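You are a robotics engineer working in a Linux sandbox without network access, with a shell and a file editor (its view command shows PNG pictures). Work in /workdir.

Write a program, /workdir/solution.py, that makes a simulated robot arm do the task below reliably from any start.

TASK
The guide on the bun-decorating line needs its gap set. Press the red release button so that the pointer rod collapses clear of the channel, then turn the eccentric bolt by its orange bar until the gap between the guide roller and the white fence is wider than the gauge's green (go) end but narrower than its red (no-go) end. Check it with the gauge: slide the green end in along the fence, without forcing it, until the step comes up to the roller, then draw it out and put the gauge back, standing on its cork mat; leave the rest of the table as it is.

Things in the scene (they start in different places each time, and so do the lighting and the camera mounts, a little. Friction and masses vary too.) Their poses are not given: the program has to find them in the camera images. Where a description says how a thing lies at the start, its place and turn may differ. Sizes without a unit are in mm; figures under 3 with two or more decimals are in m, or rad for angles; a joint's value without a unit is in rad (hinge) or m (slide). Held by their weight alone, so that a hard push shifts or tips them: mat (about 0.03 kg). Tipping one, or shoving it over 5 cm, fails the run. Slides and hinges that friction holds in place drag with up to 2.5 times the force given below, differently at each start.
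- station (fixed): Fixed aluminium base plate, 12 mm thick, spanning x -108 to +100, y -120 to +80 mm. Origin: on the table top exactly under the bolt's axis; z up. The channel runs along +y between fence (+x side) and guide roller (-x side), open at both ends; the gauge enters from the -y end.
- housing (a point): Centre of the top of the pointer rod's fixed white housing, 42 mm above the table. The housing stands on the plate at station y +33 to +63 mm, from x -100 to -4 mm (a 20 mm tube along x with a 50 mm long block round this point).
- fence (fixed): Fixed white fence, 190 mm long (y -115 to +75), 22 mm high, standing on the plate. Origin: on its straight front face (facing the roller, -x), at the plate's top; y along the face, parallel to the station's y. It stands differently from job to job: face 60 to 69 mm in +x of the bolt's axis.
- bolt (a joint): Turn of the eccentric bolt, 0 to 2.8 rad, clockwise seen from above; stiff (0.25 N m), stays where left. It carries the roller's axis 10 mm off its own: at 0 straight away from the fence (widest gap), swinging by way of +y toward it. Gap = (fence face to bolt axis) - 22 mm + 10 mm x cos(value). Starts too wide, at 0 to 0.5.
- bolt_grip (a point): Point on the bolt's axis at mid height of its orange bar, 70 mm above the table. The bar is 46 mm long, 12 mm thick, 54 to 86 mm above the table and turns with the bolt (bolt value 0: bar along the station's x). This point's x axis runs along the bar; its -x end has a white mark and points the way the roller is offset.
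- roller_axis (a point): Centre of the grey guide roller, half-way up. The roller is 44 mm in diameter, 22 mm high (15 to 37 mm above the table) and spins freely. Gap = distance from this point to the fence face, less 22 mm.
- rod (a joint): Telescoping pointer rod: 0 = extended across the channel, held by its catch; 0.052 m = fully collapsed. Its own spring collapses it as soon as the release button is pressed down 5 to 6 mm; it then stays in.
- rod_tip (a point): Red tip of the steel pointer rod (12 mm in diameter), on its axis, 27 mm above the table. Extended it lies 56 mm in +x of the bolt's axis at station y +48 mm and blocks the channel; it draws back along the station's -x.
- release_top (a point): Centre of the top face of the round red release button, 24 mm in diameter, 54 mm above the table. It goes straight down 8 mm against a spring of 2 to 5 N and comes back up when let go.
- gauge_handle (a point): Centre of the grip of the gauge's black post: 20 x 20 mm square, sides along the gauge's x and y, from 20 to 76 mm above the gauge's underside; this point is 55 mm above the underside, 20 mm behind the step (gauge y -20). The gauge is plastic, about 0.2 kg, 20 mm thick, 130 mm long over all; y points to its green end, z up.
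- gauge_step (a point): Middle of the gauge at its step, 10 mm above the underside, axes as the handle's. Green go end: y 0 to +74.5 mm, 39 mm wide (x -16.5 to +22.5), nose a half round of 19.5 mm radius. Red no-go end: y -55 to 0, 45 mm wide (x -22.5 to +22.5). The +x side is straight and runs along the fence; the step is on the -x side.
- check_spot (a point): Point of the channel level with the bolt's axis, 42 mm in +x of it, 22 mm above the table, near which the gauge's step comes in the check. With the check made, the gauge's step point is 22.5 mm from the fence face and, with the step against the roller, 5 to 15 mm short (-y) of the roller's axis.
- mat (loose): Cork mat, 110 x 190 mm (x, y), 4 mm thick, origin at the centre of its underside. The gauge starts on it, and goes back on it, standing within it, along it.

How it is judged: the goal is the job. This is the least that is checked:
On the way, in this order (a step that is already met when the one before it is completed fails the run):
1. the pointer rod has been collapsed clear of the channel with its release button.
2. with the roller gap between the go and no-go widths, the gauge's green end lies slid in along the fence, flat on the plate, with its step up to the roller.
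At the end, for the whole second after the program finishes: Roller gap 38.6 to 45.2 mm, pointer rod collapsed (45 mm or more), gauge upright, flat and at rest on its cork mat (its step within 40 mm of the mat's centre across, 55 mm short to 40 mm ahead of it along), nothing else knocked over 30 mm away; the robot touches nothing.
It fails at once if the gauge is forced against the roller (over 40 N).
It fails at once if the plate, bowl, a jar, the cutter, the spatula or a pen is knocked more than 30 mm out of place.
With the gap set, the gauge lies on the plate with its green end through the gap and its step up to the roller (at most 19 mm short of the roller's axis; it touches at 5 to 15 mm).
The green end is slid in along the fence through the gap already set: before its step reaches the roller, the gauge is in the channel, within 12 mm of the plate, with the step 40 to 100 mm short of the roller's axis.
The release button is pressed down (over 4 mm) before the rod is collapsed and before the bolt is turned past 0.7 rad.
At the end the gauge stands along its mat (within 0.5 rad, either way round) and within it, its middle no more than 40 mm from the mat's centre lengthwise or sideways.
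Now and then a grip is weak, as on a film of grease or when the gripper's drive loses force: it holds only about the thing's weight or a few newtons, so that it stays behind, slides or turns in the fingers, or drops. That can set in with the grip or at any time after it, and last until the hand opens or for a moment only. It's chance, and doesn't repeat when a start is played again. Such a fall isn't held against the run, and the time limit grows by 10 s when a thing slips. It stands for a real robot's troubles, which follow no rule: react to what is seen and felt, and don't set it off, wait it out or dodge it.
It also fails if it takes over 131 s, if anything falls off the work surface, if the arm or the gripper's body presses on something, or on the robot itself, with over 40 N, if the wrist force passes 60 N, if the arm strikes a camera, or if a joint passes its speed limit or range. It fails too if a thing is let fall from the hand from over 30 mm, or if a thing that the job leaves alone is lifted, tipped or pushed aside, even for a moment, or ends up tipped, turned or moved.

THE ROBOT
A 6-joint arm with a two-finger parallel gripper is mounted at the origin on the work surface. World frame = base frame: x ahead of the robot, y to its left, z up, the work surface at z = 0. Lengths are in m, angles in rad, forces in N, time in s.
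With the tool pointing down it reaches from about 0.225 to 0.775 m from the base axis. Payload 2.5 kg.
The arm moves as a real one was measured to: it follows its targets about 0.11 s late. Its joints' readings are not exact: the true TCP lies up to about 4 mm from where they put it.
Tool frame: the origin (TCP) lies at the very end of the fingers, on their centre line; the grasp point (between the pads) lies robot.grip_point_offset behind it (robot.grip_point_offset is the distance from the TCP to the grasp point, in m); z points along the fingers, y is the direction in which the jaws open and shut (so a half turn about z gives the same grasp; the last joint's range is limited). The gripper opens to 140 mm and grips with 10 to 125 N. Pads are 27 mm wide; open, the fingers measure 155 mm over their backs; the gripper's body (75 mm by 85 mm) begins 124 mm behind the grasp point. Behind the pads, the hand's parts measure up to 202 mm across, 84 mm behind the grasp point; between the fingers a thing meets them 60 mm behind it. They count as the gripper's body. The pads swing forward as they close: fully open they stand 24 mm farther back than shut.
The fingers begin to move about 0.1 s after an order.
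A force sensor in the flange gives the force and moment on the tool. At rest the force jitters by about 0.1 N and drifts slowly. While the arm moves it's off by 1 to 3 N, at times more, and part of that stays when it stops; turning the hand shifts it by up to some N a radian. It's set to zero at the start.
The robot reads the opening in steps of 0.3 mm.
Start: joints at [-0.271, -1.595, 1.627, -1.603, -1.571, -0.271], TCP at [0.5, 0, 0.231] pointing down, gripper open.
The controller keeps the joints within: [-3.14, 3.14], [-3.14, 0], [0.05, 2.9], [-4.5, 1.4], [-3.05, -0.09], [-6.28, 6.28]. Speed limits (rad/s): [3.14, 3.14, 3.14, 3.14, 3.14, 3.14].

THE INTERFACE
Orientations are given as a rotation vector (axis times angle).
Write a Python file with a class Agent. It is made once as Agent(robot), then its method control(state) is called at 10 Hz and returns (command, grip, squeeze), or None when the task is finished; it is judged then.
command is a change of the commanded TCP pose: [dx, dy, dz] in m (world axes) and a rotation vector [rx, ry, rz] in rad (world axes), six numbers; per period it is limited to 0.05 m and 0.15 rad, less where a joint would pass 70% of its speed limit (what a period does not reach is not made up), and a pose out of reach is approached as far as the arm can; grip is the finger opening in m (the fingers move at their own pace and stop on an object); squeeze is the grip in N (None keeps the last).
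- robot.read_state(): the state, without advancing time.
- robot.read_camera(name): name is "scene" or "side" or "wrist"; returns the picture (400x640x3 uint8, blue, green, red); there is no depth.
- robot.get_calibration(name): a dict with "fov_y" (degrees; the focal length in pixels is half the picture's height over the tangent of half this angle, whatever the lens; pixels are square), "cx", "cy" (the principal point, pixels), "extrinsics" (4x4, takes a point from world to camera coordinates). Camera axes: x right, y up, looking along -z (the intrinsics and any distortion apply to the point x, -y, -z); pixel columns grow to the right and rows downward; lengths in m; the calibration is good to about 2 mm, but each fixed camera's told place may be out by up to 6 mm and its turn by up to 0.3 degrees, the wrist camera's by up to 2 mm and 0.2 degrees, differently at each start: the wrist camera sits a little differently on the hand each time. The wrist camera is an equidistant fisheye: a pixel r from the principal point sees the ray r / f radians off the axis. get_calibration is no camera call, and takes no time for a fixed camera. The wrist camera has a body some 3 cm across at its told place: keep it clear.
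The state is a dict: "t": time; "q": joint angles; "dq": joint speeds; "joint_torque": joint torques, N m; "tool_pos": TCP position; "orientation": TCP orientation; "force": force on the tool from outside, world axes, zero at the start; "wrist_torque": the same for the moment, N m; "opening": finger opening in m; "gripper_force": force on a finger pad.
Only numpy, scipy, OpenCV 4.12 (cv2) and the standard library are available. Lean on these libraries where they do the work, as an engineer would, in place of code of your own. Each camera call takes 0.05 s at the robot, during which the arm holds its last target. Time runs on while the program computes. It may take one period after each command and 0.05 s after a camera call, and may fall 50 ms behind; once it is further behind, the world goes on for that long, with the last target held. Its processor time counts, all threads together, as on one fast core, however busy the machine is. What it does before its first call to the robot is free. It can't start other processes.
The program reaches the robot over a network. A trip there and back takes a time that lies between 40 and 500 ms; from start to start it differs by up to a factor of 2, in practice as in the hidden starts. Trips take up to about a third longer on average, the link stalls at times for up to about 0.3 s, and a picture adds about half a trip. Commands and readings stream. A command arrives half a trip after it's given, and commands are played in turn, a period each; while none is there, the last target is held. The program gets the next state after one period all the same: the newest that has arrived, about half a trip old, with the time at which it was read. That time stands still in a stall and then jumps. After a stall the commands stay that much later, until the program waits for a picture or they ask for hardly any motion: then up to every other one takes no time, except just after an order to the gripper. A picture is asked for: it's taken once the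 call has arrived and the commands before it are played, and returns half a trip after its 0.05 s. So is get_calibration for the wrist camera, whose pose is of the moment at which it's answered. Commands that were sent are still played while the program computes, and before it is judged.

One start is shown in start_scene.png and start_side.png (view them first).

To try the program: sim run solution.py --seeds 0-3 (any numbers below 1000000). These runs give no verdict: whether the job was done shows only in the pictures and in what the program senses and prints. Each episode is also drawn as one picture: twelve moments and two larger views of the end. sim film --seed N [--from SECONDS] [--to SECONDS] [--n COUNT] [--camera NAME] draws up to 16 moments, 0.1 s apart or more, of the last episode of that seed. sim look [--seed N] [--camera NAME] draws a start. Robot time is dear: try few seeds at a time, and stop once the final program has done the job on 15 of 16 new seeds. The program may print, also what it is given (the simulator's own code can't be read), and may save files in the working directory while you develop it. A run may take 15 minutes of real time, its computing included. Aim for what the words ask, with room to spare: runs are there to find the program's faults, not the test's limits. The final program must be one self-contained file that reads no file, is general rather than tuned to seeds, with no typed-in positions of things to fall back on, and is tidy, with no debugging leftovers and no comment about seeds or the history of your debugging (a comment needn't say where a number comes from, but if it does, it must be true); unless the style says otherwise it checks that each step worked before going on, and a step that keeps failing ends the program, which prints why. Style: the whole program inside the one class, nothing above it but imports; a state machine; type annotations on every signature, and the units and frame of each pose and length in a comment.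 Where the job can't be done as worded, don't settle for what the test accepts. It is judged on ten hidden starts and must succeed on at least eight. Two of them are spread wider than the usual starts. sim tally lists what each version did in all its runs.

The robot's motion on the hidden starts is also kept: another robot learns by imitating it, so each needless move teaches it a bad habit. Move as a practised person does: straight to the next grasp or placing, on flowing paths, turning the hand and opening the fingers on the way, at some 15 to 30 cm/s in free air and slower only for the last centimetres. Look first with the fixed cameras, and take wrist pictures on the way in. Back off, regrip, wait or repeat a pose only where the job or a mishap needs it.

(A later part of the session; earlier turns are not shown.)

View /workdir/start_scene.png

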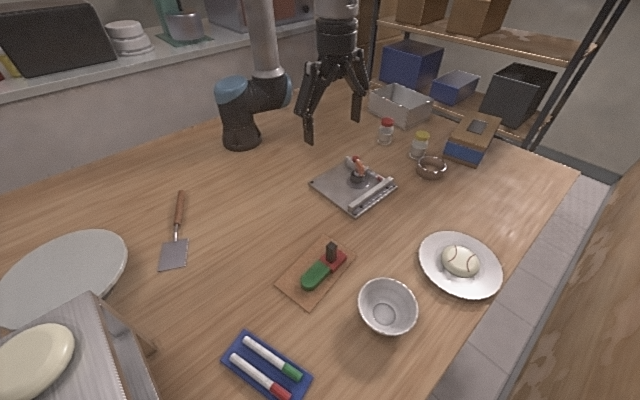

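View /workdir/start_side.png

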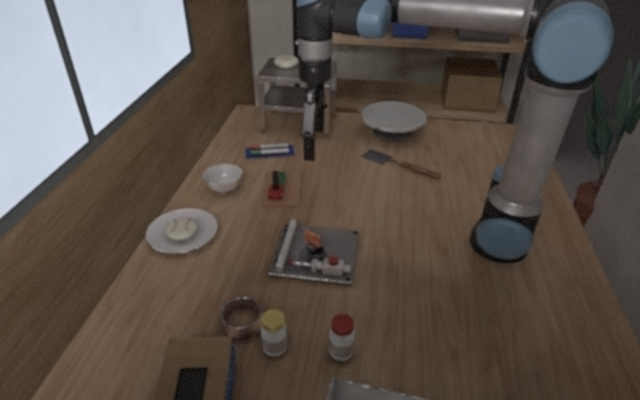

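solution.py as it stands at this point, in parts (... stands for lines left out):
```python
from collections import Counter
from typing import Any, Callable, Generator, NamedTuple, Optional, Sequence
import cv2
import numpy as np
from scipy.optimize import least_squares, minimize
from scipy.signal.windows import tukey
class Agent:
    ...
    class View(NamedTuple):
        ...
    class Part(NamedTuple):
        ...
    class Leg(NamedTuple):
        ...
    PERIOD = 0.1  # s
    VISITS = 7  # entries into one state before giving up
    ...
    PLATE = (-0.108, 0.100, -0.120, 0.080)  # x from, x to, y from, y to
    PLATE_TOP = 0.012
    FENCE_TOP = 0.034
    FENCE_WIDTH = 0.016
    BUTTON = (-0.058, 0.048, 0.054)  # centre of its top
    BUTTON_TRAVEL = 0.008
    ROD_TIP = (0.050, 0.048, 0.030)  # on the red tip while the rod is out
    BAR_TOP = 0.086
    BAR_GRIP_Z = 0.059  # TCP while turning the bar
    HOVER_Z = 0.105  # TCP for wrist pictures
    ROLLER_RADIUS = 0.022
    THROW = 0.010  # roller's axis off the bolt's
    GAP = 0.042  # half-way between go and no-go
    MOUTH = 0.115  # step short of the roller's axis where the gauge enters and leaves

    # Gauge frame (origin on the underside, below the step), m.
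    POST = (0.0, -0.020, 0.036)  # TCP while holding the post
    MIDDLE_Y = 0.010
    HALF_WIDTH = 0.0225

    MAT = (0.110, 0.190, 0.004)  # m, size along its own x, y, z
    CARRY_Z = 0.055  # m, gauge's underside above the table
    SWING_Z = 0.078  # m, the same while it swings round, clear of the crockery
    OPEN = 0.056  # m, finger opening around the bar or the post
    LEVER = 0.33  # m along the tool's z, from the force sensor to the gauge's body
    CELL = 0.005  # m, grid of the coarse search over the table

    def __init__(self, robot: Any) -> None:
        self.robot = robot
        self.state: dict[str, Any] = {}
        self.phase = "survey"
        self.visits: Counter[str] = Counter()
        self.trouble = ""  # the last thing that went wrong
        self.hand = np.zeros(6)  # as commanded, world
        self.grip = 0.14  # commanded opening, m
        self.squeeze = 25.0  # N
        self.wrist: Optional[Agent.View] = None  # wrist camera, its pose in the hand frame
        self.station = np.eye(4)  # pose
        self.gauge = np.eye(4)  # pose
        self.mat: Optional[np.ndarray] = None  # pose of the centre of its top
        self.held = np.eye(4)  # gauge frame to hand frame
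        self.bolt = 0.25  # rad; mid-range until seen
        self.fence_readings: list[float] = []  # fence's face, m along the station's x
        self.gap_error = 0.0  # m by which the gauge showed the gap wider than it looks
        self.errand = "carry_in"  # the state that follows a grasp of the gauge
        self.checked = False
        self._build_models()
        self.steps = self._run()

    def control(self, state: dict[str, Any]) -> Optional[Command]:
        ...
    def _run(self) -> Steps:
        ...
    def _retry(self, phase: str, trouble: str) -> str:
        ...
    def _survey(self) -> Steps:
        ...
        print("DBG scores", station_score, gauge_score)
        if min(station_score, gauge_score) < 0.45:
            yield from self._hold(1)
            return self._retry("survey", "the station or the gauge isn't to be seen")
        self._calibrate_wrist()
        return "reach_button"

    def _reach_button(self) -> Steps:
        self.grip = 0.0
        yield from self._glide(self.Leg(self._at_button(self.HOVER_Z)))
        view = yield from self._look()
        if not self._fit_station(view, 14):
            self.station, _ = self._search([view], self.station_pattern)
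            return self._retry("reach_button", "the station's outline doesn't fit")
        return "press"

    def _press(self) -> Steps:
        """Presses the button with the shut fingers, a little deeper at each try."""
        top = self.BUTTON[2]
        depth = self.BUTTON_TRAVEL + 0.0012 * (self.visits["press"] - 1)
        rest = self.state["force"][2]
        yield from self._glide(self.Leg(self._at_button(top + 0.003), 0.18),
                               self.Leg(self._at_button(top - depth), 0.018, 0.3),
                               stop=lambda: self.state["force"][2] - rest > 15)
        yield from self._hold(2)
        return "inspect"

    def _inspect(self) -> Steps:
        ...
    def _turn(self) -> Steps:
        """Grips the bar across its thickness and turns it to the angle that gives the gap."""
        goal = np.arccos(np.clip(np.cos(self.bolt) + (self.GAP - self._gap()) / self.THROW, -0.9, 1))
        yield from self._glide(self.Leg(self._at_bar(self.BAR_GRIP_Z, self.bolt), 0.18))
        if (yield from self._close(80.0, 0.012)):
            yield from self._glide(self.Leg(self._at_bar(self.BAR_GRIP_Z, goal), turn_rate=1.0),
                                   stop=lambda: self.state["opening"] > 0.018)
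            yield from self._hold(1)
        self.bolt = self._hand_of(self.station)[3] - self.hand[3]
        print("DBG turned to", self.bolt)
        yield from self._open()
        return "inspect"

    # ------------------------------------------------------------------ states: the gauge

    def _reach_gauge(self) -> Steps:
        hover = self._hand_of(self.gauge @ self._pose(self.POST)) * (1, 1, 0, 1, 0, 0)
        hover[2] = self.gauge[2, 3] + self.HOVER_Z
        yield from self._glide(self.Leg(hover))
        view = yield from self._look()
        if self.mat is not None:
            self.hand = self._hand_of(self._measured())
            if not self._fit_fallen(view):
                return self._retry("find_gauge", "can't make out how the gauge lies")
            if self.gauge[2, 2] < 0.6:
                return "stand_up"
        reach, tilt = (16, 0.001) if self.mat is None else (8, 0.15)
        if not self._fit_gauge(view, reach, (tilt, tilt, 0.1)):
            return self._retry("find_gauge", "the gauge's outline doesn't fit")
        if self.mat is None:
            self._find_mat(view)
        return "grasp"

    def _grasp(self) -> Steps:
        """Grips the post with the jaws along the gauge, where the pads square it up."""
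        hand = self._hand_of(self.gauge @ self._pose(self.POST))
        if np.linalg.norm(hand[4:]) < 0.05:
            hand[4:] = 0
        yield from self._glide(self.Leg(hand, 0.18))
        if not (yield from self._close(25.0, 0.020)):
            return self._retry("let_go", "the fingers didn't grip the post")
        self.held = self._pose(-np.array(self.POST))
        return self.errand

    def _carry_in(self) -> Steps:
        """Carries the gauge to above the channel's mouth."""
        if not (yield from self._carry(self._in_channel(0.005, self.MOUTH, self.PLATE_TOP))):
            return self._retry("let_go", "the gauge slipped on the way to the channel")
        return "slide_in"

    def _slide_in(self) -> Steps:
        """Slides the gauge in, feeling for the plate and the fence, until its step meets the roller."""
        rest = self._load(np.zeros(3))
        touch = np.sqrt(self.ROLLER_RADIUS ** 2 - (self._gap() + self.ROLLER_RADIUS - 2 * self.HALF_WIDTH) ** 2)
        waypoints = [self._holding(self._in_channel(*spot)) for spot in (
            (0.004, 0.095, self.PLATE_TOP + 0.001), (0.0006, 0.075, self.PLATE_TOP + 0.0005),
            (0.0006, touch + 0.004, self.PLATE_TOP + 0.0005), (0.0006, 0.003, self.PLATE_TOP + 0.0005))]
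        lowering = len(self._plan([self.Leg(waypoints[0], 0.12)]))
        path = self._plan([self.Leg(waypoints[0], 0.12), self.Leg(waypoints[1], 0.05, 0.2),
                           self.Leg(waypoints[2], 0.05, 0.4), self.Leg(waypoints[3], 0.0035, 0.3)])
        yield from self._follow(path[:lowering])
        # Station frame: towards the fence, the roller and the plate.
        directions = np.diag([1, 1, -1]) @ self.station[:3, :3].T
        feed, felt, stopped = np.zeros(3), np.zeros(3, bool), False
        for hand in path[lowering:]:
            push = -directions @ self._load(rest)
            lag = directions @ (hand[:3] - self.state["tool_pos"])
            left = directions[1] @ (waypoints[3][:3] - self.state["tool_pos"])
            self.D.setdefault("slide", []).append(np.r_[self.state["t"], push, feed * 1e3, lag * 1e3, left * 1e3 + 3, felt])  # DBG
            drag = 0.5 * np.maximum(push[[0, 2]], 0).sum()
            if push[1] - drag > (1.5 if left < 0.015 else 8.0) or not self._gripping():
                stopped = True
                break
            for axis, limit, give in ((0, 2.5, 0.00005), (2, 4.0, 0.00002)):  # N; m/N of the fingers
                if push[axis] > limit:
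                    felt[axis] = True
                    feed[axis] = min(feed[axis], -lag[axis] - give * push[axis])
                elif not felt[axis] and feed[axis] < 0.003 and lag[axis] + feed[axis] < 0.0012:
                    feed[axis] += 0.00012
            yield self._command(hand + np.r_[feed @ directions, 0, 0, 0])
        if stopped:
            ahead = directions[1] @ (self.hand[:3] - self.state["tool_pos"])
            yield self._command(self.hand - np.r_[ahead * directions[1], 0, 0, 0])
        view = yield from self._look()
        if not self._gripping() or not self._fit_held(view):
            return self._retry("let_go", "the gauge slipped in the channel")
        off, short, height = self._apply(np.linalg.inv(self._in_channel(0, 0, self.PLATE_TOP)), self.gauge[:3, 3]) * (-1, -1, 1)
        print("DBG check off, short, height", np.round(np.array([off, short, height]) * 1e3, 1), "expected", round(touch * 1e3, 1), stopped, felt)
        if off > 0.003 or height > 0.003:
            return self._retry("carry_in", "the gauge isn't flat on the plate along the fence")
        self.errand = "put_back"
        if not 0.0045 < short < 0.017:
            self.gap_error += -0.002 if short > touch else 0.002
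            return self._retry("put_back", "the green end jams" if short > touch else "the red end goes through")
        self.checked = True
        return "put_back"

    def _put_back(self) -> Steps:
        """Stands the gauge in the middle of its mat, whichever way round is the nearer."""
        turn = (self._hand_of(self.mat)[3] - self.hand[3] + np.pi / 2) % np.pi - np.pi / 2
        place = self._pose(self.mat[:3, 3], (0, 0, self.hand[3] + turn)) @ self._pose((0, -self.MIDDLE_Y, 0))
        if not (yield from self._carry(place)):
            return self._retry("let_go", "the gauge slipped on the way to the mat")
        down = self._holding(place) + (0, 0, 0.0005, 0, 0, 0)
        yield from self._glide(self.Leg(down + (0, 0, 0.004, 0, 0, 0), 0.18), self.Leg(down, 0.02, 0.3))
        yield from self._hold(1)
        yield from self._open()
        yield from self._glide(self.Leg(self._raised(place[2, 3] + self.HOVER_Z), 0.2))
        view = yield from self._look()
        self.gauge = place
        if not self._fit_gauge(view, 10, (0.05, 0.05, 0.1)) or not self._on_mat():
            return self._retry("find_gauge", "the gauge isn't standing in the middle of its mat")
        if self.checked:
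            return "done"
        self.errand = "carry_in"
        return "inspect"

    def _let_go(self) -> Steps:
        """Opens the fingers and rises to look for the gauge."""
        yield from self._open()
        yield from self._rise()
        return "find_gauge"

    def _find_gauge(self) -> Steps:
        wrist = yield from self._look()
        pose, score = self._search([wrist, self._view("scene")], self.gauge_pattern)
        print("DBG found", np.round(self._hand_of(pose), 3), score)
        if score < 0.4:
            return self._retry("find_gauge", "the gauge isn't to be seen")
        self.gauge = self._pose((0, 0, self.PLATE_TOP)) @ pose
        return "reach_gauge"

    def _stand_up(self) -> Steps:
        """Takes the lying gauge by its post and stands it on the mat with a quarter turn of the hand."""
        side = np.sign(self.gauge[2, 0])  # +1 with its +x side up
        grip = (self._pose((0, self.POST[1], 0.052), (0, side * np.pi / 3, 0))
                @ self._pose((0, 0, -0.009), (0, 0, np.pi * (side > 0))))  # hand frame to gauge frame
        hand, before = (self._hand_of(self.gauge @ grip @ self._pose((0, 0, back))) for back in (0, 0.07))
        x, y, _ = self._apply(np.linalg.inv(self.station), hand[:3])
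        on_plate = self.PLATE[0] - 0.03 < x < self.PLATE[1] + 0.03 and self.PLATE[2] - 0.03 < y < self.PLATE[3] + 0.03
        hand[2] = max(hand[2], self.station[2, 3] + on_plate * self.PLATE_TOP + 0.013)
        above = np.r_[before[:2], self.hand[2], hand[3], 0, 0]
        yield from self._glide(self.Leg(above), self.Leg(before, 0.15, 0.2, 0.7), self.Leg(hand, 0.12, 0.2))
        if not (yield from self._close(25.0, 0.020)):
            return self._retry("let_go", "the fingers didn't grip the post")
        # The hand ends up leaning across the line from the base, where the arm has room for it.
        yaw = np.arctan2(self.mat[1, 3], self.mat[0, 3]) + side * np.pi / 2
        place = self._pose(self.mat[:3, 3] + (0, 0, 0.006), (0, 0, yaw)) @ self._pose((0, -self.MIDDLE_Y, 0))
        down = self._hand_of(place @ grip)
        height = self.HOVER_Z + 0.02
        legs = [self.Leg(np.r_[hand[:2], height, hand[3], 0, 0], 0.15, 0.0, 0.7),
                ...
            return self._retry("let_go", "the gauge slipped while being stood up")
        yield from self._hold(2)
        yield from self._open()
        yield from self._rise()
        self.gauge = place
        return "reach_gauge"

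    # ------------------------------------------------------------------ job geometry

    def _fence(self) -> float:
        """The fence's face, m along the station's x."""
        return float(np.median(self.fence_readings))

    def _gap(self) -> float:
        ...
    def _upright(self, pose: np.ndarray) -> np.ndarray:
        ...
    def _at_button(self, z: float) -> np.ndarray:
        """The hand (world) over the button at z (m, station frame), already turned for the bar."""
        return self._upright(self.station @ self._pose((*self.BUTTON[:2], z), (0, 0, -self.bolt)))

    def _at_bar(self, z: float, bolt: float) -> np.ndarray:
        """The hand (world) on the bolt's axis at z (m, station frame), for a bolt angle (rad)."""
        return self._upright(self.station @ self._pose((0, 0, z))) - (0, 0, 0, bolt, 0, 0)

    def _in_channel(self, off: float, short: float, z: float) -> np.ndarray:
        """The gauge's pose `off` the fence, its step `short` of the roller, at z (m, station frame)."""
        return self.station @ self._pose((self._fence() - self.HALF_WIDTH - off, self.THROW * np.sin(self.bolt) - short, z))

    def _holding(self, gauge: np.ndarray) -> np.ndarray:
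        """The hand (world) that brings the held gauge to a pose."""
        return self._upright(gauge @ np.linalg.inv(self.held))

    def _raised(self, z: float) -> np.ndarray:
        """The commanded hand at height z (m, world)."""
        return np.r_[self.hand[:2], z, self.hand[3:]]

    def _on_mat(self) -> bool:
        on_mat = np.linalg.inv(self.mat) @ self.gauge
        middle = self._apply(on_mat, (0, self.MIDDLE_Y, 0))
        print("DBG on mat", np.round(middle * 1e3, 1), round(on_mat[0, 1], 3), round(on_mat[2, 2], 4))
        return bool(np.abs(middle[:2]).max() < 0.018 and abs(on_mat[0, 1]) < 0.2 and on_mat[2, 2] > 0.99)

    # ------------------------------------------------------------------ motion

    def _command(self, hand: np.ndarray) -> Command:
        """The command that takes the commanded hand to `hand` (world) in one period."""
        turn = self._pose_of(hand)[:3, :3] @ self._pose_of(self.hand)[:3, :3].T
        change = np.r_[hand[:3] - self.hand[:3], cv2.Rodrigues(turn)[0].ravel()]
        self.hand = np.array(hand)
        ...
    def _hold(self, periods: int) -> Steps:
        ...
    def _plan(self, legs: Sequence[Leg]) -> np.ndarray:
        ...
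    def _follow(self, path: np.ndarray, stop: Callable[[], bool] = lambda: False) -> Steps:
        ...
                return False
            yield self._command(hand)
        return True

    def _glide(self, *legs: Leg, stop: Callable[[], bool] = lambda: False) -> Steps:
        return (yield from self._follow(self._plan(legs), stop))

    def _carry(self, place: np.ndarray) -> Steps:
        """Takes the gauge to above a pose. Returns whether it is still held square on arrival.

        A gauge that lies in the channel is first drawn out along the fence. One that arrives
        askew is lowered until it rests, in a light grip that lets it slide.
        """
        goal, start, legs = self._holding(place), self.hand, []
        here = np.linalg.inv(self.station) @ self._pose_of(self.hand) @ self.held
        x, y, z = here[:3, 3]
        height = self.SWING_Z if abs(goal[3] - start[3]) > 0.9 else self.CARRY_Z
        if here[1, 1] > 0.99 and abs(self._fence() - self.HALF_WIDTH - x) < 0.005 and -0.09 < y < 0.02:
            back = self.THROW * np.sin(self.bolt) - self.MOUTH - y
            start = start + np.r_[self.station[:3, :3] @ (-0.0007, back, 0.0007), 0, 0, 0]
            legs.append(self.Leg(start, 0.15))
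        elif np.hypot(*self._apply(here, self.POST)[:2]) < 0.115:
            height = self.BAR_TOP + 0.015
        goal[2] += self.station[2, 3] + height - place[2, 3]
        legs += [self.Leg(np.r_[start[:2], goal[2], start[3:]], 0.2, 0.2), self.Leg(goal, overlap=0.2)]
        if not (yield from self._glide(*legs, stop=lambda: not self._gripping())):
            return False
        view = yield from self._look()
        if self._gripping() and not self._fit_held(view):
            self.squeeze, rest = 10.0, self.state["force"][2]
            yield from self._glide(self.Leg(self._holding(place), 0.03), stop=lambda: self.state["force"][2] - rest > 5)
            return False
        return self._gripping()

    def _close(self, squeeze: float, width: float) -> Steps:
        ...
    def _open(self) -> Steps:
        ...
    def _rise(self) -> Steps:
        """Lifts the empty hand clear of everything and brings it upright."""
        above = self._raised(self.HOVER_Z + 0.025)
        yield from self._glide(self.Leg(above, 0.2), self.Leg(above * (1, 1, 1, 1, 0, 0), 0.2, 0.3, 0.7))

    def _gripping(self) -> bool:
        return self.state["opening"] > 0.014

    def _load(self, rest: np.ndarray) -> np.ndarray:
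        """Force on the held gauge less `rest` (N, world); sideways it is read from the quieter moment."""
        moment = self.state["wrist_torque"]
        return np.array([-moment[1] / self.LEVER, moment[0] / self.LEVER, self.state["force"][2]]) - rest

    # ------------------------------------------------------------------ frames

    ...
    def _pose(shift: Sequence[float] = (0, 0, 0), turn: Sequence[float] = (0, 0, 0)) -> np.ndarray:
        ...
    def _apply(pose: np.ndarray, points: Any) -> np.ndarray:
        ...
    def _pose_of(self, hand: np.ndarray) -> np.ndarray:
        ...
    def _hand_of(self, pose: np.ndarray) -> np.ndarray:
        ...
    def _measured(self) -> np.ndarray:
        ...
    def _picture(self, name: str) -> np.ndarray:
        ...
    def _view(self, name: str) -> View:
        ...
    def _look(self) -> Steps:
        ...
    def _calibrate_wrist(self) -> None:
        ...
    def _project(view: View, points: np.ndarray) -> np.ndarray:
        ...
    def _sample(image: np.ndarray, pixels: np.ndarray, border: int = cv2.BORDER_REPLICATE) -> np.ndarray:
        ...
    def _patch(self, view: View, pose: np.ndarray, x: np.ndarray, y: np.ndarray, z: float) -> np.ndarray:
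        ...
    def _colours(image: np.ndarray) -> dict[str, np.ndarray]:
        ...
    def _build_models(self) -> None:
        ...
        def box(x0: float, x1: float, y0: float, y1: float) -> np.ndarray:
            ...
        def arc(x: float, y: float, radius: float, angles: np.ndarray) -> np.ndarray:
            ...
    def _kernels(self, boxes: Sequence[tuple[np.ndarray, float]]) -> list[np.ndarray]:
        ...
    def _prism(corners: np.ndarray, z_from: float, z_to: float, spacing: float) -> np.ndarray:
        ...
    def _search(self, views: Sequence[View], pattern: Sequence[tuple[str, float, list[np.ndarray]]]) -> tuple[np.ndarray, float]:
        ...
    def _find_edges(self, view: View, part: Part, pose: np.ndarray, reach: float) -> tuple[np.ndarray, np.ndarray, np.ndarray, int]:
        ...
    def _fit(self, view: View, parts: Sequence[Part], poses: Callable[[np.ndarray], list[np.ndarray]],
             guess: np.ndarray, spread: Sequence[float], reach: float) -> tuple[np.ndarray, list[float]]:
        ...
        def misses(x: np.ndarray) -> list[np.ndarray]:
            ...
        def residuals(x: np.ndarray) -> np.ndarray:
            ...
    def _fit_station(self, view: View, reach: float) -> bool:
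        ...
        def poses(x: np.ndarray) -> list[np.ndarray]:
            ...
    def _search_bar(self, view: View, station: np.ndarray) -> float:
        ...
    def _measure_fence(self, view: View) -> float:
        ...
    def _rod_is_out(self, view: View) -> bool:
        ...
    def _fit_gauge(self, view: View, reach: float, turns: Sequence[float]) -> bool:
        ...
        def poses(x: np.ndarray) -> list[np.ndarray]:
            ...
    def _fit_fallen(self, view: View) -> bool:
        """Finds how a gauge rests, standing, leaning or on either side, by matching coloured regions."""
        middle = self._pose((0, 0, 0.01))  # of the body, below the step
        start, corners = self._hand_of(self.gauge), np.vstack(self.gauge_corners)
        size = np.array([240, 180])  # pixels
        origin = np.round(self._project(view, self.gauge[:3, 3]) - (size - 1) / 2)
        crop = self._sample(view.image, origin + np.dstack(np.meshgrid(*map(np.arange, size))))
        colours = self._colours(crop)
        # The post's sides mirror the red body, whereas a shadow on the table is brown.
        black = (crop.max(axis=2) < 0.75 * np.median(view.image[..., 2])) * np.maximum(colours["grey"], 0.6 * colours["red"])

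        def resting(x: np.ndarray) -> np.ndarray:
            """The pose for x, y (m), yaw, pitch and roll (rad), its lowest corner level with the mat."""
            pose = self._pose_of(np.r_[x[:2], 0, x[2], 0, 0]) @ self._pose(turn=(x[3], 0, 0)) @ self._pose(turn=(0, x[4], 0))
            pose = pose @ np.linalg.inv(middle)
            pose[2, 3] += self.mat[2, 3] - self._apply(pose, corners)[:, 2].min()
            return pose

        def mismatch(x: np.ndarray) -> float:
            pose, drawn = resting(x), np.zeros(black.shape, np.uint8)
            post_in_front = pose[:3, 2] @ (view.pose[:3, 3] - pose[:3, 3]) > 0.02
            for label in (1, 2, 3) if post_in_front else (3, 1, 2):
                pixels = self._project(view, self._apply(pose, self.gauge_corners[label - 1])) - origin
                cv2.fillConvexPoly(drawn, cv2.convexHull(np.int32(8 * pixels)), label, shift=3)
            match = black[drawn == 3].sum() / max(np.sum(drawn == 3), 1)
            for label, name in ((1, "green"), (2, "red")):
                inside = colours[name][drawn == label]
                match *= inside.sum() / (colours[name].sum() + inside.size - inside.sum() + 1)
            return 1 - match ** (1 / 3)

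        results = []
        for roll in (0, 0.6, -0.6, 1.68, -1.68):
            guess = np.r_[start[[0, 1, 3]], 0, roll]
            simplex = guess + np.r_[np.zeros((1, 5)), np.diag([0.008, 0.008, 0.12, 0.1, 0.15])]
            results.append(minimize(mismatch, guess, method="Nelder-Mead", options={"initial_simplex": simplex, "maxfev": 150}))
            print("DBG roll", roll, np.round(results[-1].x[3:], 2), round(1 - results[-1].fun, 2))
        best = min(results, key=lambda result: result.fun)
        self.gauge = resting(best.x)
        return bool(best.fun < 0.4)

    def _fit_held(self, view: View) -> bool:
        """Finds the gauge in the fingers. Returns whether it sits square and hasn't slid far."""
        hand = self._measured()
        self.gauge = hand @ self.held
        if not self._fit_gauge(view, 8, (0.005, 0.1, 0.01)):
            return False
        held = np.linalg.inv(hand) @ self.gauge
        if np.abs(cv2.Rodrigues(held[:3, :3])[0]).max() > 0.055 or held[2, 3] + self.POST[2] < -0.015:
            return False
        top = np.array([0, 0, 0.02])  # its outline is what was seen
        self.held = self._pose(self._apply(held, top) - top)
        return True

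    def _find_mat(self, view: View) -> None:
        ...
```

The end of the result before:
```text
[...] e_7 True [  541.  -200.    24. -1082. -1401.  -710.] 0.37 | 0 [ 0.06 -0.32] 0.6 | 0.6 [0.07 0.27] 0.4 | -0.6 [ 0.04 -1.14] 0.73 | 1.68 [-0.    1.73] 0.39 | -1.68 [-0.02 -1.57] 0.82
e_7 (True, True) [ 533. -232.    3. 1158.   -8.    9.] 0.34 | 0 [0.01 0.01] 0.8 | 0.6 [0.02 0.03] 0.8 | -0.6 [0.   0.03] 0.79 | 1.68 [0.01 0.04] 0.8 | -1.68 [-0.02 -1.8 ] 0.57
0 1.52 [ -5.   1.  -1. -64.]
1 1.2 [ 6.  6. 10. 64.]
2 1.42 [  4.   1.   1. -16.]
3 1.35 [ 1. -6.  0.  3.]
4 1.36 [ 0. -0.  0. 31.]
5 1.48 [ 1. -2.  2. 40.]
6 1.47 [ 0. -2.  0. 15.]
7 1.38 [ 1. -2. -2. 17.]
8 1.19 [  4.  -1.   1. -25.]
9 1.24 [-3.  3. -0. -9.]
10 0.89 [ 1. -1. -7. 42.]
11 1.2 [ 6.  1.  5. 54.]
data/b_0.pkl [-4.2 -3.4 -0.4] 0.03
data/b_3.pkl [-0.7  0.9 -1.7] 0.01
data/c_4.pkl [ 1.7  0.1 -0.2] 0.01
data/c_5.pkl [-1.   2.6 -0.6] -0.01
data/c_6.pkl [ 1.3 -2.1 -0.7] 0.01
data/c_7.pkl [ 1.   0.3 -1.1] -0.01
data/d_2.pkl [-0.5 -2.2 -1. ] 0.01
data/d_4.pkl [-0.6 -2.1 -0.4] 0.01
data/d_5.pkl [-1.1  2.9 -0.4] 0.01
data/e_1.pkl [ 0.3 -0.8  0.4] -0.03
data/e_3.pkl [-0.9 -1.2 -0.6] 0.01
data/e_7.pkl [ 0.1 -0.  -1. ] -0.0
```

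```bash
cd /workdir; cp solution.py dbg_version.py; python3 - <<'E'
s=open('solution.py').read()
s=''.join(l for l in s.splitlines(True) if 'DBG' not in l)
def rep(a,b):
    global s
    assert s.count(a)==1,(a,s.count(a)); s=s.replace(a,b)
a=s.index("    # ------------------------------------------------------------------ states: the gauge"); b=s.index("    # ------------------------------------------------------------------ job geometry")
s=s[:a]+'''    # ------------------------------------------------------------------ states: the gauge

    def _reach_gauge(self) -> Steps:
        """Looks at the gauge from above its post; the first time, at its mat too."""
        hover = self._upright(self.gauge @ self._pose(self.POST))
        hover[2] = self.gauge[2, 3] + self.HOVER_Z
        yield from self._glide(self.Leg(hover))
        view = yield from self._look()
        untouched = self.mat is None
        if not untouched:
            self.hand = self._unwound(self._hand_of(self._measured()))
            if not self._fit_fallen(view):
                return self._retry("find_gauge", "can't make out how the gauge lies")
            if self.gauge[2, 2] < 0.6:
                return self._retry("stand_up", "the gauge lies on its side")
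        reach, tilt = (16, 0.001) if untouched else (8, 0.15)  # pixels, rad
        if not self._fit_gauge(view, reach, (tilt, tilt, 0.1)):
            return self._retry("find_gauge", "the gauge's outline doesn't fit")
        if untouched:
            self._find_mat(view)
        return "grasp"

    def _grasp(self) -> Steps:
        """Grips the post with the jaws along the gauge, so that the pads square it up."""
        hand = self._unwound(self._hand_of(self.gauge @ self._pose(self.POST)))
        if np.linalg.norm(hand[4:]) < 0.05:
            hand[4:] = 0
        yield from self._glide(self.Leg(hand, 0.18))
        if not (yield from self._close(self.POST_SQUEEZE, self.POST_WIDTH)):
            return self._retry("let_go", "the fingers didn't grip the post")
        self.held = self._pose(-np.array(self.POST))
        return self.errand

    def _carry_in(self) -> Steps:
        """Carries the gauge to above the channel's mouth."""
        if not (yield from self._carry(self._in_channel(0.005, self.MOUTH, 0.0))):
            return self._retry("let_go", "the gauge slipped on the way to the channel")
        return "slide_in"

    def _slide_in(self) -> Steps:
        """Lowers the gauge, slides it in until its step meets the roller, and looks where it stopped."""
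        rest = self._load()
        past_step = self._gap() + self.ROLLER_RADIUS - 2 * self.HALF_WIDTH  # m, the roller's axis in the station's -x
        touch = np.sqrt(self.ROLLER_RADIUS ** 2 - past_step ** 2)  # m short of the roller's axis
        spots = ((0.004, 0.095, 0.001), (0.0006, 0.075, 0.0005), (0.0006, touch + 0.004, 0.0005), (0.0006, 0.003, 0.0005))
        down, beside, near, end = (self._holding(self._in_channel(*spot)) for spot in spots)
        legs = [self.Leg(down, 0.12), self.Leg(beside, 0.05, 0.2), self.Leg(near, 0.05, 0.4), self.Leg(end, 0.0035, 0.3)]
        path, lowering = self._plan(legs), len(self._plan(legs[:1]))
        yield from self._follow(path[:lowering])
        yield from self._feel_along(path[lowering:], rest)
        view = yield from self._look()
        if not self._gripping() or not self._fit_held(view):
            return self._retry("let_go", "the gauge slipped in the channel")
        level = np.linalg.inv(self._in_channel(0, 0, 0))
        off, short, lift = self._apply(level, self.gauge[:3, 3]) * (-1, -1, 1)  # m, as for _in_channel
        if off > 0.003 or lift > 0.003:
            return self._retry("carry_in", "the gauge isn't flat on the plate along the fence")
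        self.errand = "put_back"
        if not 0.0045 < short < 0.017:
            self.gap_error += -0.002 if short > touch else 0.002
            return self._retry("put_back", "the green end jams" if short > touch else "the red end goes through")
        print(f"The green end goes through; the step stops {short * 1000:.1f} mm short of the roller's axis.")
        self.checked = True
        return "put_back"

    def _put_back(self) -> Steps:
        """Stands the gauge in the middle of its mat, whichever way round is the nearer."""
        place = min((self._on_mat(self._hand_of(self.mat)[3] + turn) for turn in (0, np.pi)),
                    key=lambda pose: abs(self._hand_of(pose)[3] - self.hand[3]))
        if not (yield from self._carry(place)):
            return self._retry("let_go", "the gauge slipped on the way to the mat")
        down = self._holding(place) + (0, 0, 0.0005, 0, 0, 0)
        yield from self._glide(self.Leg(down + (0, 0, 0.004, 0, 0, 0), 0.18), self.Leg(down, 0.02, 0.3))
        yield from self._hold(2)
        yield from self._open()
        yield from self._glide(self.Leg(self._raised(place[2, 3] + self.HOVER_Z), 0.2))
        view = yield from self._look()
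        self.gauge = place
        if not self._fit_gauge(view, 10, (0.05, 0.05, 0.1)) or self.gauge[2, 2] < 0.99:
            return self._retry("find_gauge", "the gauge isn't standing where it was put")
        self._find_mat(view)
        on_mat = np.linalg.inv(self.mat) @ self.gauge @ self._pose((0, self.MIDDLE_Y, 0))
        if np.abs(on_mat[:2, 3]).max() > 0.018 or abs(on_mat[0, 1]) > 0.2:
            return self._retry("grasp", "the gauge isn't in the middle of its mat")
        if self.checked:
            return "done"
        self.errand = "carry_in"
        return "inspect"

    def _let_go(self) -> Steps:
        """Opens the fingers and rises to look for the gauge."""
        yield from self._open()
        yield from self._rise()
        return "find_gauge"

    def _find_gauge(self) -> Steps:
        wrist = yield from self._look()
        pose, score = self._search([wrist, self._view("scene")], self.gauge_pattern)
        if score < 0.4:
            return self._retry("find_gauge", "the gauge isn't to be seen")
        self.gauge = self._pose((0, 0, self.PLATE_TOP)) @ pose
        return "reach_gauge"

    def _stand_up(self) -> Steps:
        """Takes the lying gauge by its post and stands it on the mat with a quarter turn of the hand."""
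        side = np.sign(self.gauge[2, 0])  # +1 with its +x side up
        grip = (self._pose((0, self.POST[1], 0.052), (0, side * np.pi / 3, 0))
                @ self._pose((0, 0, -0.009), (0, 0, np.pi * (side > 0))))  # hand frame to gauge frame
        hand, before = (self._hand_of(self.gauge @ grip @ self._pose((0, 0, back))) for back in (0, 0.07))
        x, y, _ = self._apply(np.linalg.inv(self.station), hand[:3])  # m, station frame
        x0, x1, y0, y1 = self.PLATE + np.array([-0.03, 0.03, -0.03, 0.03])
        ground = self.station[2, 3] + self.PLATE_TOP * (x0 < x < x1 and y0 < y < y1)  # m, world z
        hand[2] = max(hand[2], ground + 0.013)
        above = np.r_[before[:2], self.hand[2], hand[3], 0, 0]
        yield from self._glide(self.Leg(above), self.Leg(before, 0.15, 0.2, 0.7), self.Leg(hand, 0.12, 0.2))
        if not (yield from self._close(self.POST_SQUEEZE, self.POST_WIDTH)):
            return self._retry("let_go", "the fingers didn't grip the post")
        # The hand ends up leaning across the line from the base, where the arm has room for it.
        place = self._on_mat(np.arctan2(self.mat[1, 3], self.mat[0, 3]) + side * np.pi / 2)
        down = self._hand_of(place @ grip) + (0, 0, 0.006, 0, 0, 0)
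        legs = [self.Leg(np.r_[hand[:2], self.CLEAR_Z, hand[3], 0, 0], 0.15, 0.0, 0.7),
                self.Leg(np.r_[down[:2], self.CLEAR_Z, down[3], 0, 0], overlap=0.2),
                self.Leg(down + (0, 0, 0.025, 0, 0, 0), 0.15, 0.2, 0.7), self.Leg(down, 0.04, 0.2)]
        if not (yield from self._glide(*legs, stop=lambda: not self._gripping())):
            return self._retry("let_go", "the gauge slipped while being stood up")
        yield from self._hold(2)
        yield from self._open()
        yield from self._rise()
        self.gauge = place
        return "reach_gauge"

'''+s[b:]
a=s.index("    def _in_channel("); b=s.index("    def _holding(")
s=s[:a]+'''    def _in_channel(self, off: float, short: float, lift: float) -> np.ndarray:
        """The gauge's pose `off` the fence, its step `short` of the roller's axis, `lift` above the plate (m)."""
        step = (self._fence() - self.HALF_WIDTH - off, self.THROW * np.sin(self.bolt) - short, self.PLATE_TOP + lift)
        return self.station @ self._pose(step)

    def _on_mat(self, yaw: float) -> np.ndarray:
        """The gauge's pose with its middle on the mat's centre, at a yaw (rad, world)."""
        return self._pose(self.mat[:3, 3], (0, 0, yaw)) @ self._pose((0, -self.MIDDLE_Y, 0))

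'''+s[b:]
a=s.index("    def _on_mat(self) -> bool"); b=s.index("    # ------------------------------------------------------------------ motion")
s=s[:a]+'''    def _unwound(self, hand: np.ndarray) -> np.ndarray:
        """The same hand (world), its yaw within half a turn of the commanded one."""
        return hand - (0, 0, 0, 2 * np.pi * round((hand[3] - self.hand[3]) / (2 * np.pi)), 0, 0)

'''+s[b:]
rep('''    def _carry(self''','''    def _feel_along(self, path: np.ndarray, rest: np.ndarray) -> Steps:
        """Plays a path of hands (world) along the channel, until the gauge is stopped or the path ends.

        On the way the gauge is fed towards the fence and the plate until it touches each. Readings
        come late, so a contact sets the command back to where the hand was read with it. `rest` is
        the load (N, world) with the gauge hanging free.
        """
        axes = np.diag([1, 1, -1]) @ self.station[:3, :3].T  # rows, world: to the fence, the roller, the plate
        feed, touched = np.zeros(3), np.zeros(3, bool)  # feed: m along the axes, on top of the path
        for hand in path:
            push = axes @ (rest - self._load())  # N
            lead = axes @ (hand[:3] - self.state["tool_pos"])  # m
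            to_go = axes[1] @ (path[-1, :3] - self.state["tool_pos"])  # m
            drag = 0.5 * np.maximum(push[[0, 2]], 0).sum()  # N
            if push[1] - drag > (1.5 if to_go < 0.015 else 8.0) or not self._gripping():
                ahead = axes[1] @ (self.hand[:3] - self.state["tool_pos"])
                yield self._command(self.hand - np.r_[ahead * axes[1], 0, 0, 0])
                return
            for axis, limit, give in ((0, 2.5, 0.00005), (2, 4.0, 0.00002)):  # limit in N; the fingers give, m/N
                if push[axis] > limit:
                    touched[axis] = True
                    feed[axis] = min(feed[axis], -lead[axis] - give * push[axis])
                elif not touched[axis] and feed[axis] < 0.003 and lead[axis] + feed[axis] < 0.0012:
                    feed[axis] += 0.00012
            yield self._command(hand + np.r_[feed @ axes, 0, 0, 0])

    def _carry(self''')
rep('''    def _load(self, rest: np.ndarray) -> np.ndarray:
        """Force on the held gauge less `rest` (N, world); sideways it is read from the quieter moment."""''','''    def _load(self) -> np.ndarray:
        """Force on the held gauge (N, world); sideways it is read from the moment, which jitters less."""''')
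rep('self.state["force"][2]]) - rest','self.state["force"][2]])')
rep('''        above = self._raised(self.HOVER_Z + 0.025)''','''        above = self._raised(self.CLEAR_Z)''')
rep('''    HOVER_Z = 0.105  # TCP for wrist pictures
''','')
rep('''    BAR_GRIP_Z = 0.059''','''    BAR_WIDTH = 0.012
    BAR_GRIP_Z = 0.059''')
rep("self._close(80.0, 0.012)","self._close(self.BAR_SQUEEZE, self.BAR_WIDTH)")
rep('self.state["opening"] > 0.018','self.state["opening"] > 1.5 * self.BAR_WIDTH')
rep('''    MIDDLE_Y = 0.010
''','''    POST_WIDTH = 0.020
    MIDDLE_Y = 0.010
''')
rep('''    CARRY_Z = 0.055''','''    HOVER_Z = 0.105  # m, TCP above the station's or the gauge's underside for a wrist picture
    CLEAR_Z = 0.130  # m, TCP above the table while recovering
    CARRY_Z = 0.055''')
rep('''    LEVER = 0.33''','''    BAR_SQUEEZE = 80.0  # N
    POST_SQUEEZE = 25.0  # N
    LEVER = 0.33''')
rep("self.squeeze = 25.0  # N","self.squeeze = self.POST_SQUEEZE  # N")
rep('''        return self.state["opening"] > 0.014''','''        return self.state["opening"] > 0.7 * self.POST_WIDTH''')
rep('''        here = np.linalg.inv(self.station) @ self._pose_of(self.hand) @ self.held
''','''        here = np.linalg.inv(self.station) @ self._pose_of(self.hand) @ self.held  # gauge frame to station frame
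''')
rep("x, y, z = here[:3, 3]","x, y, _ = here[:3, 3]")
rep('''            back = self.THROW * np.sin(self.bolt) - self.MOUTH - y
''','''            back = self.THROW * np.sin(self.bolt) - self.MOUTH - y  # m along the station's y
''')
rep('''< 0.115:
''','''< 0.115:  # within its own length of the bar
''')
rep("within its own length of the bar","near enough to the bar to strike it")
rep('''        top = self.BUTTON[2]
        depth = self.BUTTON_TRAVEL + 0.0012 * (self.visits["press"] - 1)
''','''        top = self.BUTTON[2]
        depth = self.BUTTON_TRAVEL + 0.0012 * (self.visits["press"] - 1)  # m below its top
''')
rep('''    def _reach_button(self) -> Steps:
''','''    def _reach_button(self) -> Steps:
        """Shuts the fingers on the way to above the button, and looks at the station from there."""
''')
rep('''top = np.array([0, 0, 0.02])  # its outline is what was seen''','''top = np.array([0, 0, 0.02])  # m, gauge frame: the face whose outline was seen''')
rep('''middle = self._pose((0, 0, 0.01))  # of the body, below the step''','''middle = self._pose((0, 0, 0.01))  # m, gauge frame: half-way up the step''')
open('solution.py','w').write(s)
E
awk 'length>120{print FILENAME":"FNR": "length}' solution.py; sed -n 1,200p solution.py; sed -n '/def _carry(/,/def _close/p' solution.py; sed -n '/-- cameras/,$p' solution.py | awk 'length>120'
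```

```text
solution.py:242: 122
solution.py:244: 121
solution.py:528: 126
solution.py:647: 129
solution.py:658: 132
solution.py:764: 125
solution.py:768: 125
solution.py:789: 128
from collections import Counter
from typing import Any, Callable, Generator, NamedTuple, Optional, Sequence

import cv2
import numpy as np
from scipy.optimize import least_squares, minimize
from scipy.signal.windows import tukey


class Agent:
    """Sets the guide's roller gap and checks it with the go / no-go gauge.

    A state machine: each state is a generator that yields one command a period and returns the
    name of the next state.

        survey > reach_button > press > inspect > turn > inspect > reach_gauge > grasp
               > carry_in > slide_in > put_back > done

    After a slip, let_go and find_gauge lead back to reach_gauge, and stand_up rights a gauge
    that has fallen on its side.

    Lengths are in m, angles in rad, forces in N, times in s. A "pose" is a 4x4 matrix from a
    thing's own frame to the world. The hand frame is the tool frame turned over: z up, the wrist
    camera on its +x side. A "hand" is its pose as (x, y, z, yaw, tilt x, tilt y), in the world.
    """

    Command = tuple[np.ndarray, float, float]
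    Steps = Generator[Command, None, Any]

    class View(NamedTuple):
        image: np.ndarray  # blue, green, red as float32
        pose: np.ndarray  # camera to world
        focal: float  # pixels
        centre: np.ndarray  # principal point, pixels
        fisheye: bool

    class Part(NamedTuple):
        edges: np.ndarray  # n x 4 x 3, own frame: point (m), tangent, normals of the two faces
        cue: tuple[float, float, float]  # blue, green, red weights; higher inside than outside
        grazing: float = 0.0  # faces seen at a lower cosine than this mirror their surroundings

    class Leg(NamedTuple):
        hand: np.ndarray  # where the leg ends, world
        speed: float = 0.28  # m/s
        overlap: float = 0.0  # s by which it begins before the legs ahead of it end
        turn_rate: float = 1.3  # rad/s

    PERIOD = 0.1  # s
    VISITS = 7  # entries into one state before giving up

    # Station frame, m.
    PLATE = (-0.108, 0.100, -0.120, 0.080)  # x from, x to, y from, y to
    PLATE_TOP = 0.012
    FENCE_TOP = 0.034
    FENCE_WIDTH = 0.016
    BUTTON = (-0.058, 0.048, 0.054)  # centre of its top
    BUTTON_TRAVEL = 0.008
    ROD_TIP = (0.050, 0.048, 0.030)  # on the red tip while the rod is out
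    BAR_TOP = 0.086
    BAR_WIDTH = 0.012
    BAR_GRIP_Z = 0.059  # TCP while turning the bar
    ROLLER_RADIUS = 0.022
    THROW = 0.010  # roller's axis off the bolt's
    GAP = 0.042  # half-way between go and no-go
    MOUTH = 0.115  # step short of the roller's axis where the gauge enters and leaves

    # Gauge frame (origin on the underside, below the step), m.
    POST = (0.0, -0.020, 0.036)  # TCP while holding the post
    POST_WIDTH = 0.020
    MIDDLE_Y = 0.010
    HALF_WIDTH = 0.0225

    MAT = (0.110, 0.190, 0.004)  # m, size along its own x, y, z
    HOVER_Z = 0.105  # m, TCP above the station's or the gauge's underside for a wrist picture
    CLEAR_Z = 0.130  # m, TCP above the table while recovering
    CARRY_Z = 0.055  # m, gauge's underside above the table
    SWING_Z = 0.078  # m, the same while it swings round, clear of the crockery
    OPEN = 0.056  # m, finger opening around the bar or the post
    BAR_SQUEEZE = 80.0  # N
    POST_SQUEEZE = 25.0  # N
    LEVER = 0.33  # m along the tool's z, from the force sensor to the gauge's body
    CELL = 0.005  # m, grid of the coarse search over the table

    def __init__(self, robot: Any) -> None:
        self.robot = robot
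        self.state: dict[str, Any] = {}
        self.phase = "survey"
        self.visits: Counter[str] = Counter()
        self.trouble = ""  # the last thing that went wrong
        self.hand = np.zeros(6)  # as commanded, world
        self.grip = 0.14  # commanded opening, m
        self.squeeze = self.POST_SQUEEZE  # N
        self.wrist: Optional[Agent.View] = None  # wrist camera, its pose in the hand frame
        self.station = np.eye(4)  # pose
        self.gauge = np.eye(4)  # pose
        self.mat: Optional[np.ndarray] = None  # pose of the centre of its top
        self.held = np.eye(4)  # gauge frame to hand frame
        self.bolt = 0.25  # rad; mid-range until seen
        self.fence_readings: list[float] = []  # fence's face, m along the station's x
        self.gap_error = 0.0  # m by which the gauge showed the gap wider than it looks
        self.errand = "carry_in"  # the state that follows a grasp of the gauge
        self.checked = False
        self._build_models()
        self.steps = self._run()

    def control(self, state: dict[str, Any]) -> Optional[Command]:
        self.state = state
        return next(self.steps, None)

    def _run(self) -> Steps:
        states = {"survey": self._survey, "reach_button": self._reach_button, "press": self._press,
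                  "inspect": self._inspect, "turn": self._turn, "reach_gauge": self._reach_gauge,
                  "grasp": self._grasp, "carry_in": self._carry_in, "slide_in": self._slide_in,
                  "put_back": self._put_back, "let_go": self._let_go, "find_gauge": self._find_gauge,
                  "stand_up": self._stand_up}
        self.hand = self._hand_of(self._measured())
        while self.phase != "done":
            self.visits[self.phase] += 1
            if self.visits[self.phase] > self.VISITS:
                print(f"Giving up at {self.phase}: {self.trouble}.")
                return
            self.phase = yield from states[self.phase]()
        print(f"Done: gap set to {self._gap() * 1000:.1f} mm and checked, gauge back on its mat.")

    def _retry(self, phase: str, trouble: str) -> str:
        self.trouble = trouble
        print(f"{self.state['t']:.1f} s, {self.phase}: {trouble}; going to {phase}.")
        return phase

    # ------------------------------------------------------------------ states: the station

    def _survey(self) -> Steps:
        """Finds the station and the gauge with the fixed cameras, and the wrist camera's seat."""
        scene, side = self._view("scene"), self._view("side")
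        self.station, station_score = self._search([scene, side], self.station_pattern)
        self.gauge, gauge_score = self._search([scene, side], self.gauge_pattern)
        self.gauge[2, 3] = self.MAT[2]
        if min(station_score, gauge_score) < 0.45:
            yield from self._hold(1)
            return self._retry("survey", "the station or the gauge isn't to be seen")
        self._calibrate_wrist()
        return "reach_button"

    def _reach_button(self) -> Steps:
        """Shuts the fingers on the way to above the button, and looks at the station from there."""
        self.grip = 0.0
        yield from self._glide(self.Leg(self._at_button(self.HOVER_Z)))
        view = yield from self._look()
        if not self._fit_station(view, 14):
            self.station, _ = self._search([view], self.station_pattern)
            return self._retry("reach_button", "the station's outline doesn't fit")
        return "press"

    def _press(self) -> Steps:
        """Presses the button with the shut fingers, a little deeper at each try."""
        top = self.BUTTON[2]
        depth = self.BUTTON_TRAVEL + 0.0012 * (self.visits["press"] - 1)  # m below its top
        rest = self.state["force"][2]
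        yield from self._glide(self.Leg(self._at_button(top + 0.003), 0.18),
                               self.Leg(self._at_button(top - depth), 0.018, 0.3),
                               stop=lambda: self.state["force"][2] - rest > 15)
        yield from self._hold(2)
        return "inspect"

    def _inspect(self) -> Steps:
        """Looks at the rod and the gap from above the bar."""
        over_bar = self._at_bar(self.HOVER_Z, self.bolt)
        if np.linalg.norm(over_bar[:2] - self.hand[:2]) < 0.02:
            yield from self._glide(self.Leg(over_bar, 0.2))
        else:
            path = self._plan([self.Leg(self._raised(over_bar[2])), self.Leg(over_bar, overlap=0.3)])
            yield from self._follow(path[:3])
            self.grip = self.OPEN
            yield from self._follow(path[3:])
        view = yield from self._look()
        if not self._fit_station(view, 8):
            return self._retry("inspect", "the station's outline doesn't fit")
        if self._rod_is_out(view):
            return self._retry("reach_button", "the rod hasn't collapsed")
        if abs(self._gap() - self.GAP) < 0.001:
            return "reach_gauge"
        if self.visits["turn"]:
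            return self._retry("turn", f"the gap is {self._gap() * 1000:.1f} mm")
        return "turn"

    def _turn(self) -> Steps:
        """Grips the bar across its thickness and turns it to the angle that gives the gap."""
        goal = np.arccos(np.clip(np.cos(self.bolt) + (self.GAP - self._gap()) / self.THROW, -0.9, 1))
        yield from self._glide(self.Leg(self._at_bar(self.BAR_GRIP_Z, self.bolt), 0.18))
        if (yield from self._close(self.BAR_SQUEEZE, self.BAR_WIDTH)):
            yield from self._glide(self.Leg(self._at_bar(self.BAR_GRIP_Z, goal), turn_rate=1.0),
                                   stop=lambda: self.state["opening"] > 1.5 * self.BAR_WIDTH)
            yield from self._hold(1)
        self.bolt = self._hand_of(self.station)[3] - self.hand[3]
        yield from self._open()
        return "inspect"

    # ------------------------------------------------------------------ states: the gauge

    def _reach_gauge(self) -> Steps:
    def _carry(self, place: np.ndarray) -> Steps:
        """Takes the gauge to above a pose. Returns whether it is still held square on arrival.

        A gauge that lies in the channel is first drawn out along the fence. One that arrives
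        askew is lowered until it rests, in a light grip that lets it slide.
        """
        goal, start, legs = self._holding(place), self.hand, []
        here = np.linalg.inv(self.station) @ self._pose_of(self.hand) @ self.held  # gauge frame to station frame
        x, y, _ = here[:3, 3]
        height = self.SWING_Z if abs(goal[3] - start[3]) > 0.9 else self.CARRY_Z
        if here[1, 1] > 0.99 and abs(self._fence() - self.HALF_WIDTH - x) < 0.005 and -0.09 < y < 0.02:
            back = self.THROW * np.sin(self.bolt) - self.MOUTH - y  # m along the station's y
            start = start + np.r_[self.station[:3, :3] @ (-0.0007, back, 0.0007), 0, 0, 0]
            legs.append(self.Leg(start, 0.15))
        elif np.hypot(*self._apply(here, self.POST)[:2]) < 0.115:  # near enough to the bar to strike it
            height = self.BAR_TOP + 0.015
        goal[2] += self.station[2, 3] + height - place[2, 3]
        legs += [self.Leg(np.r_[start[:2], goal[2], start[3:]], 0.2, 0.2), self.Leg(goal, overlap=0.2)]
        if not (yield from self._glide(*legs, stop=lambda: not self._gripping())):
            return False
        view = yield from self._look()
        if self._gripping() and not self._fit_held(view):
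            self.squeeze, rest = 10.0, self.state["force"][2]
            yield from self._glide(self.Leg(self._holding(place), 0.03), stop=lambda: self.state["force"][2] - rest > 5)
            return False
        return self._gripping()

    def _close(self, squeeze: float, width: float) -> Steps:
        return self.View(image, np.linalg.inv(told["extrinsics"]), focal, np.array([told["cx"], told["cy"]]), name == "wrist")
    def _search(self, views: Sequence[View], pattern: Sequence[tuple[str, float, list[np.ndarray]]]) -> tuple[np.ndarray, float]:
    def _find_edges(self, view: View, part: Part, pose: np.ndarray, reach: float) -> tuple[np.ndarray, np.ndarray, np.ndarray, int]:
        black = (crop.max(axis=2) < 0.75 * np.median(view.image[..., 2])) * np.maximum(colours["grey"], 0.6 * colours["red"])
            pose = self._pose_of(np.r_[x[:2], 0, x[2], 0, 0]) @ self._pose(turn=(x[3], 0, 0)) @ self._pose(turn=(0, x[4], 0))
            results.append(minimize(mismatch, guess, method="Nelder-Mead", options={"initial_simplex": simplex, "maxfev": 150}))
```

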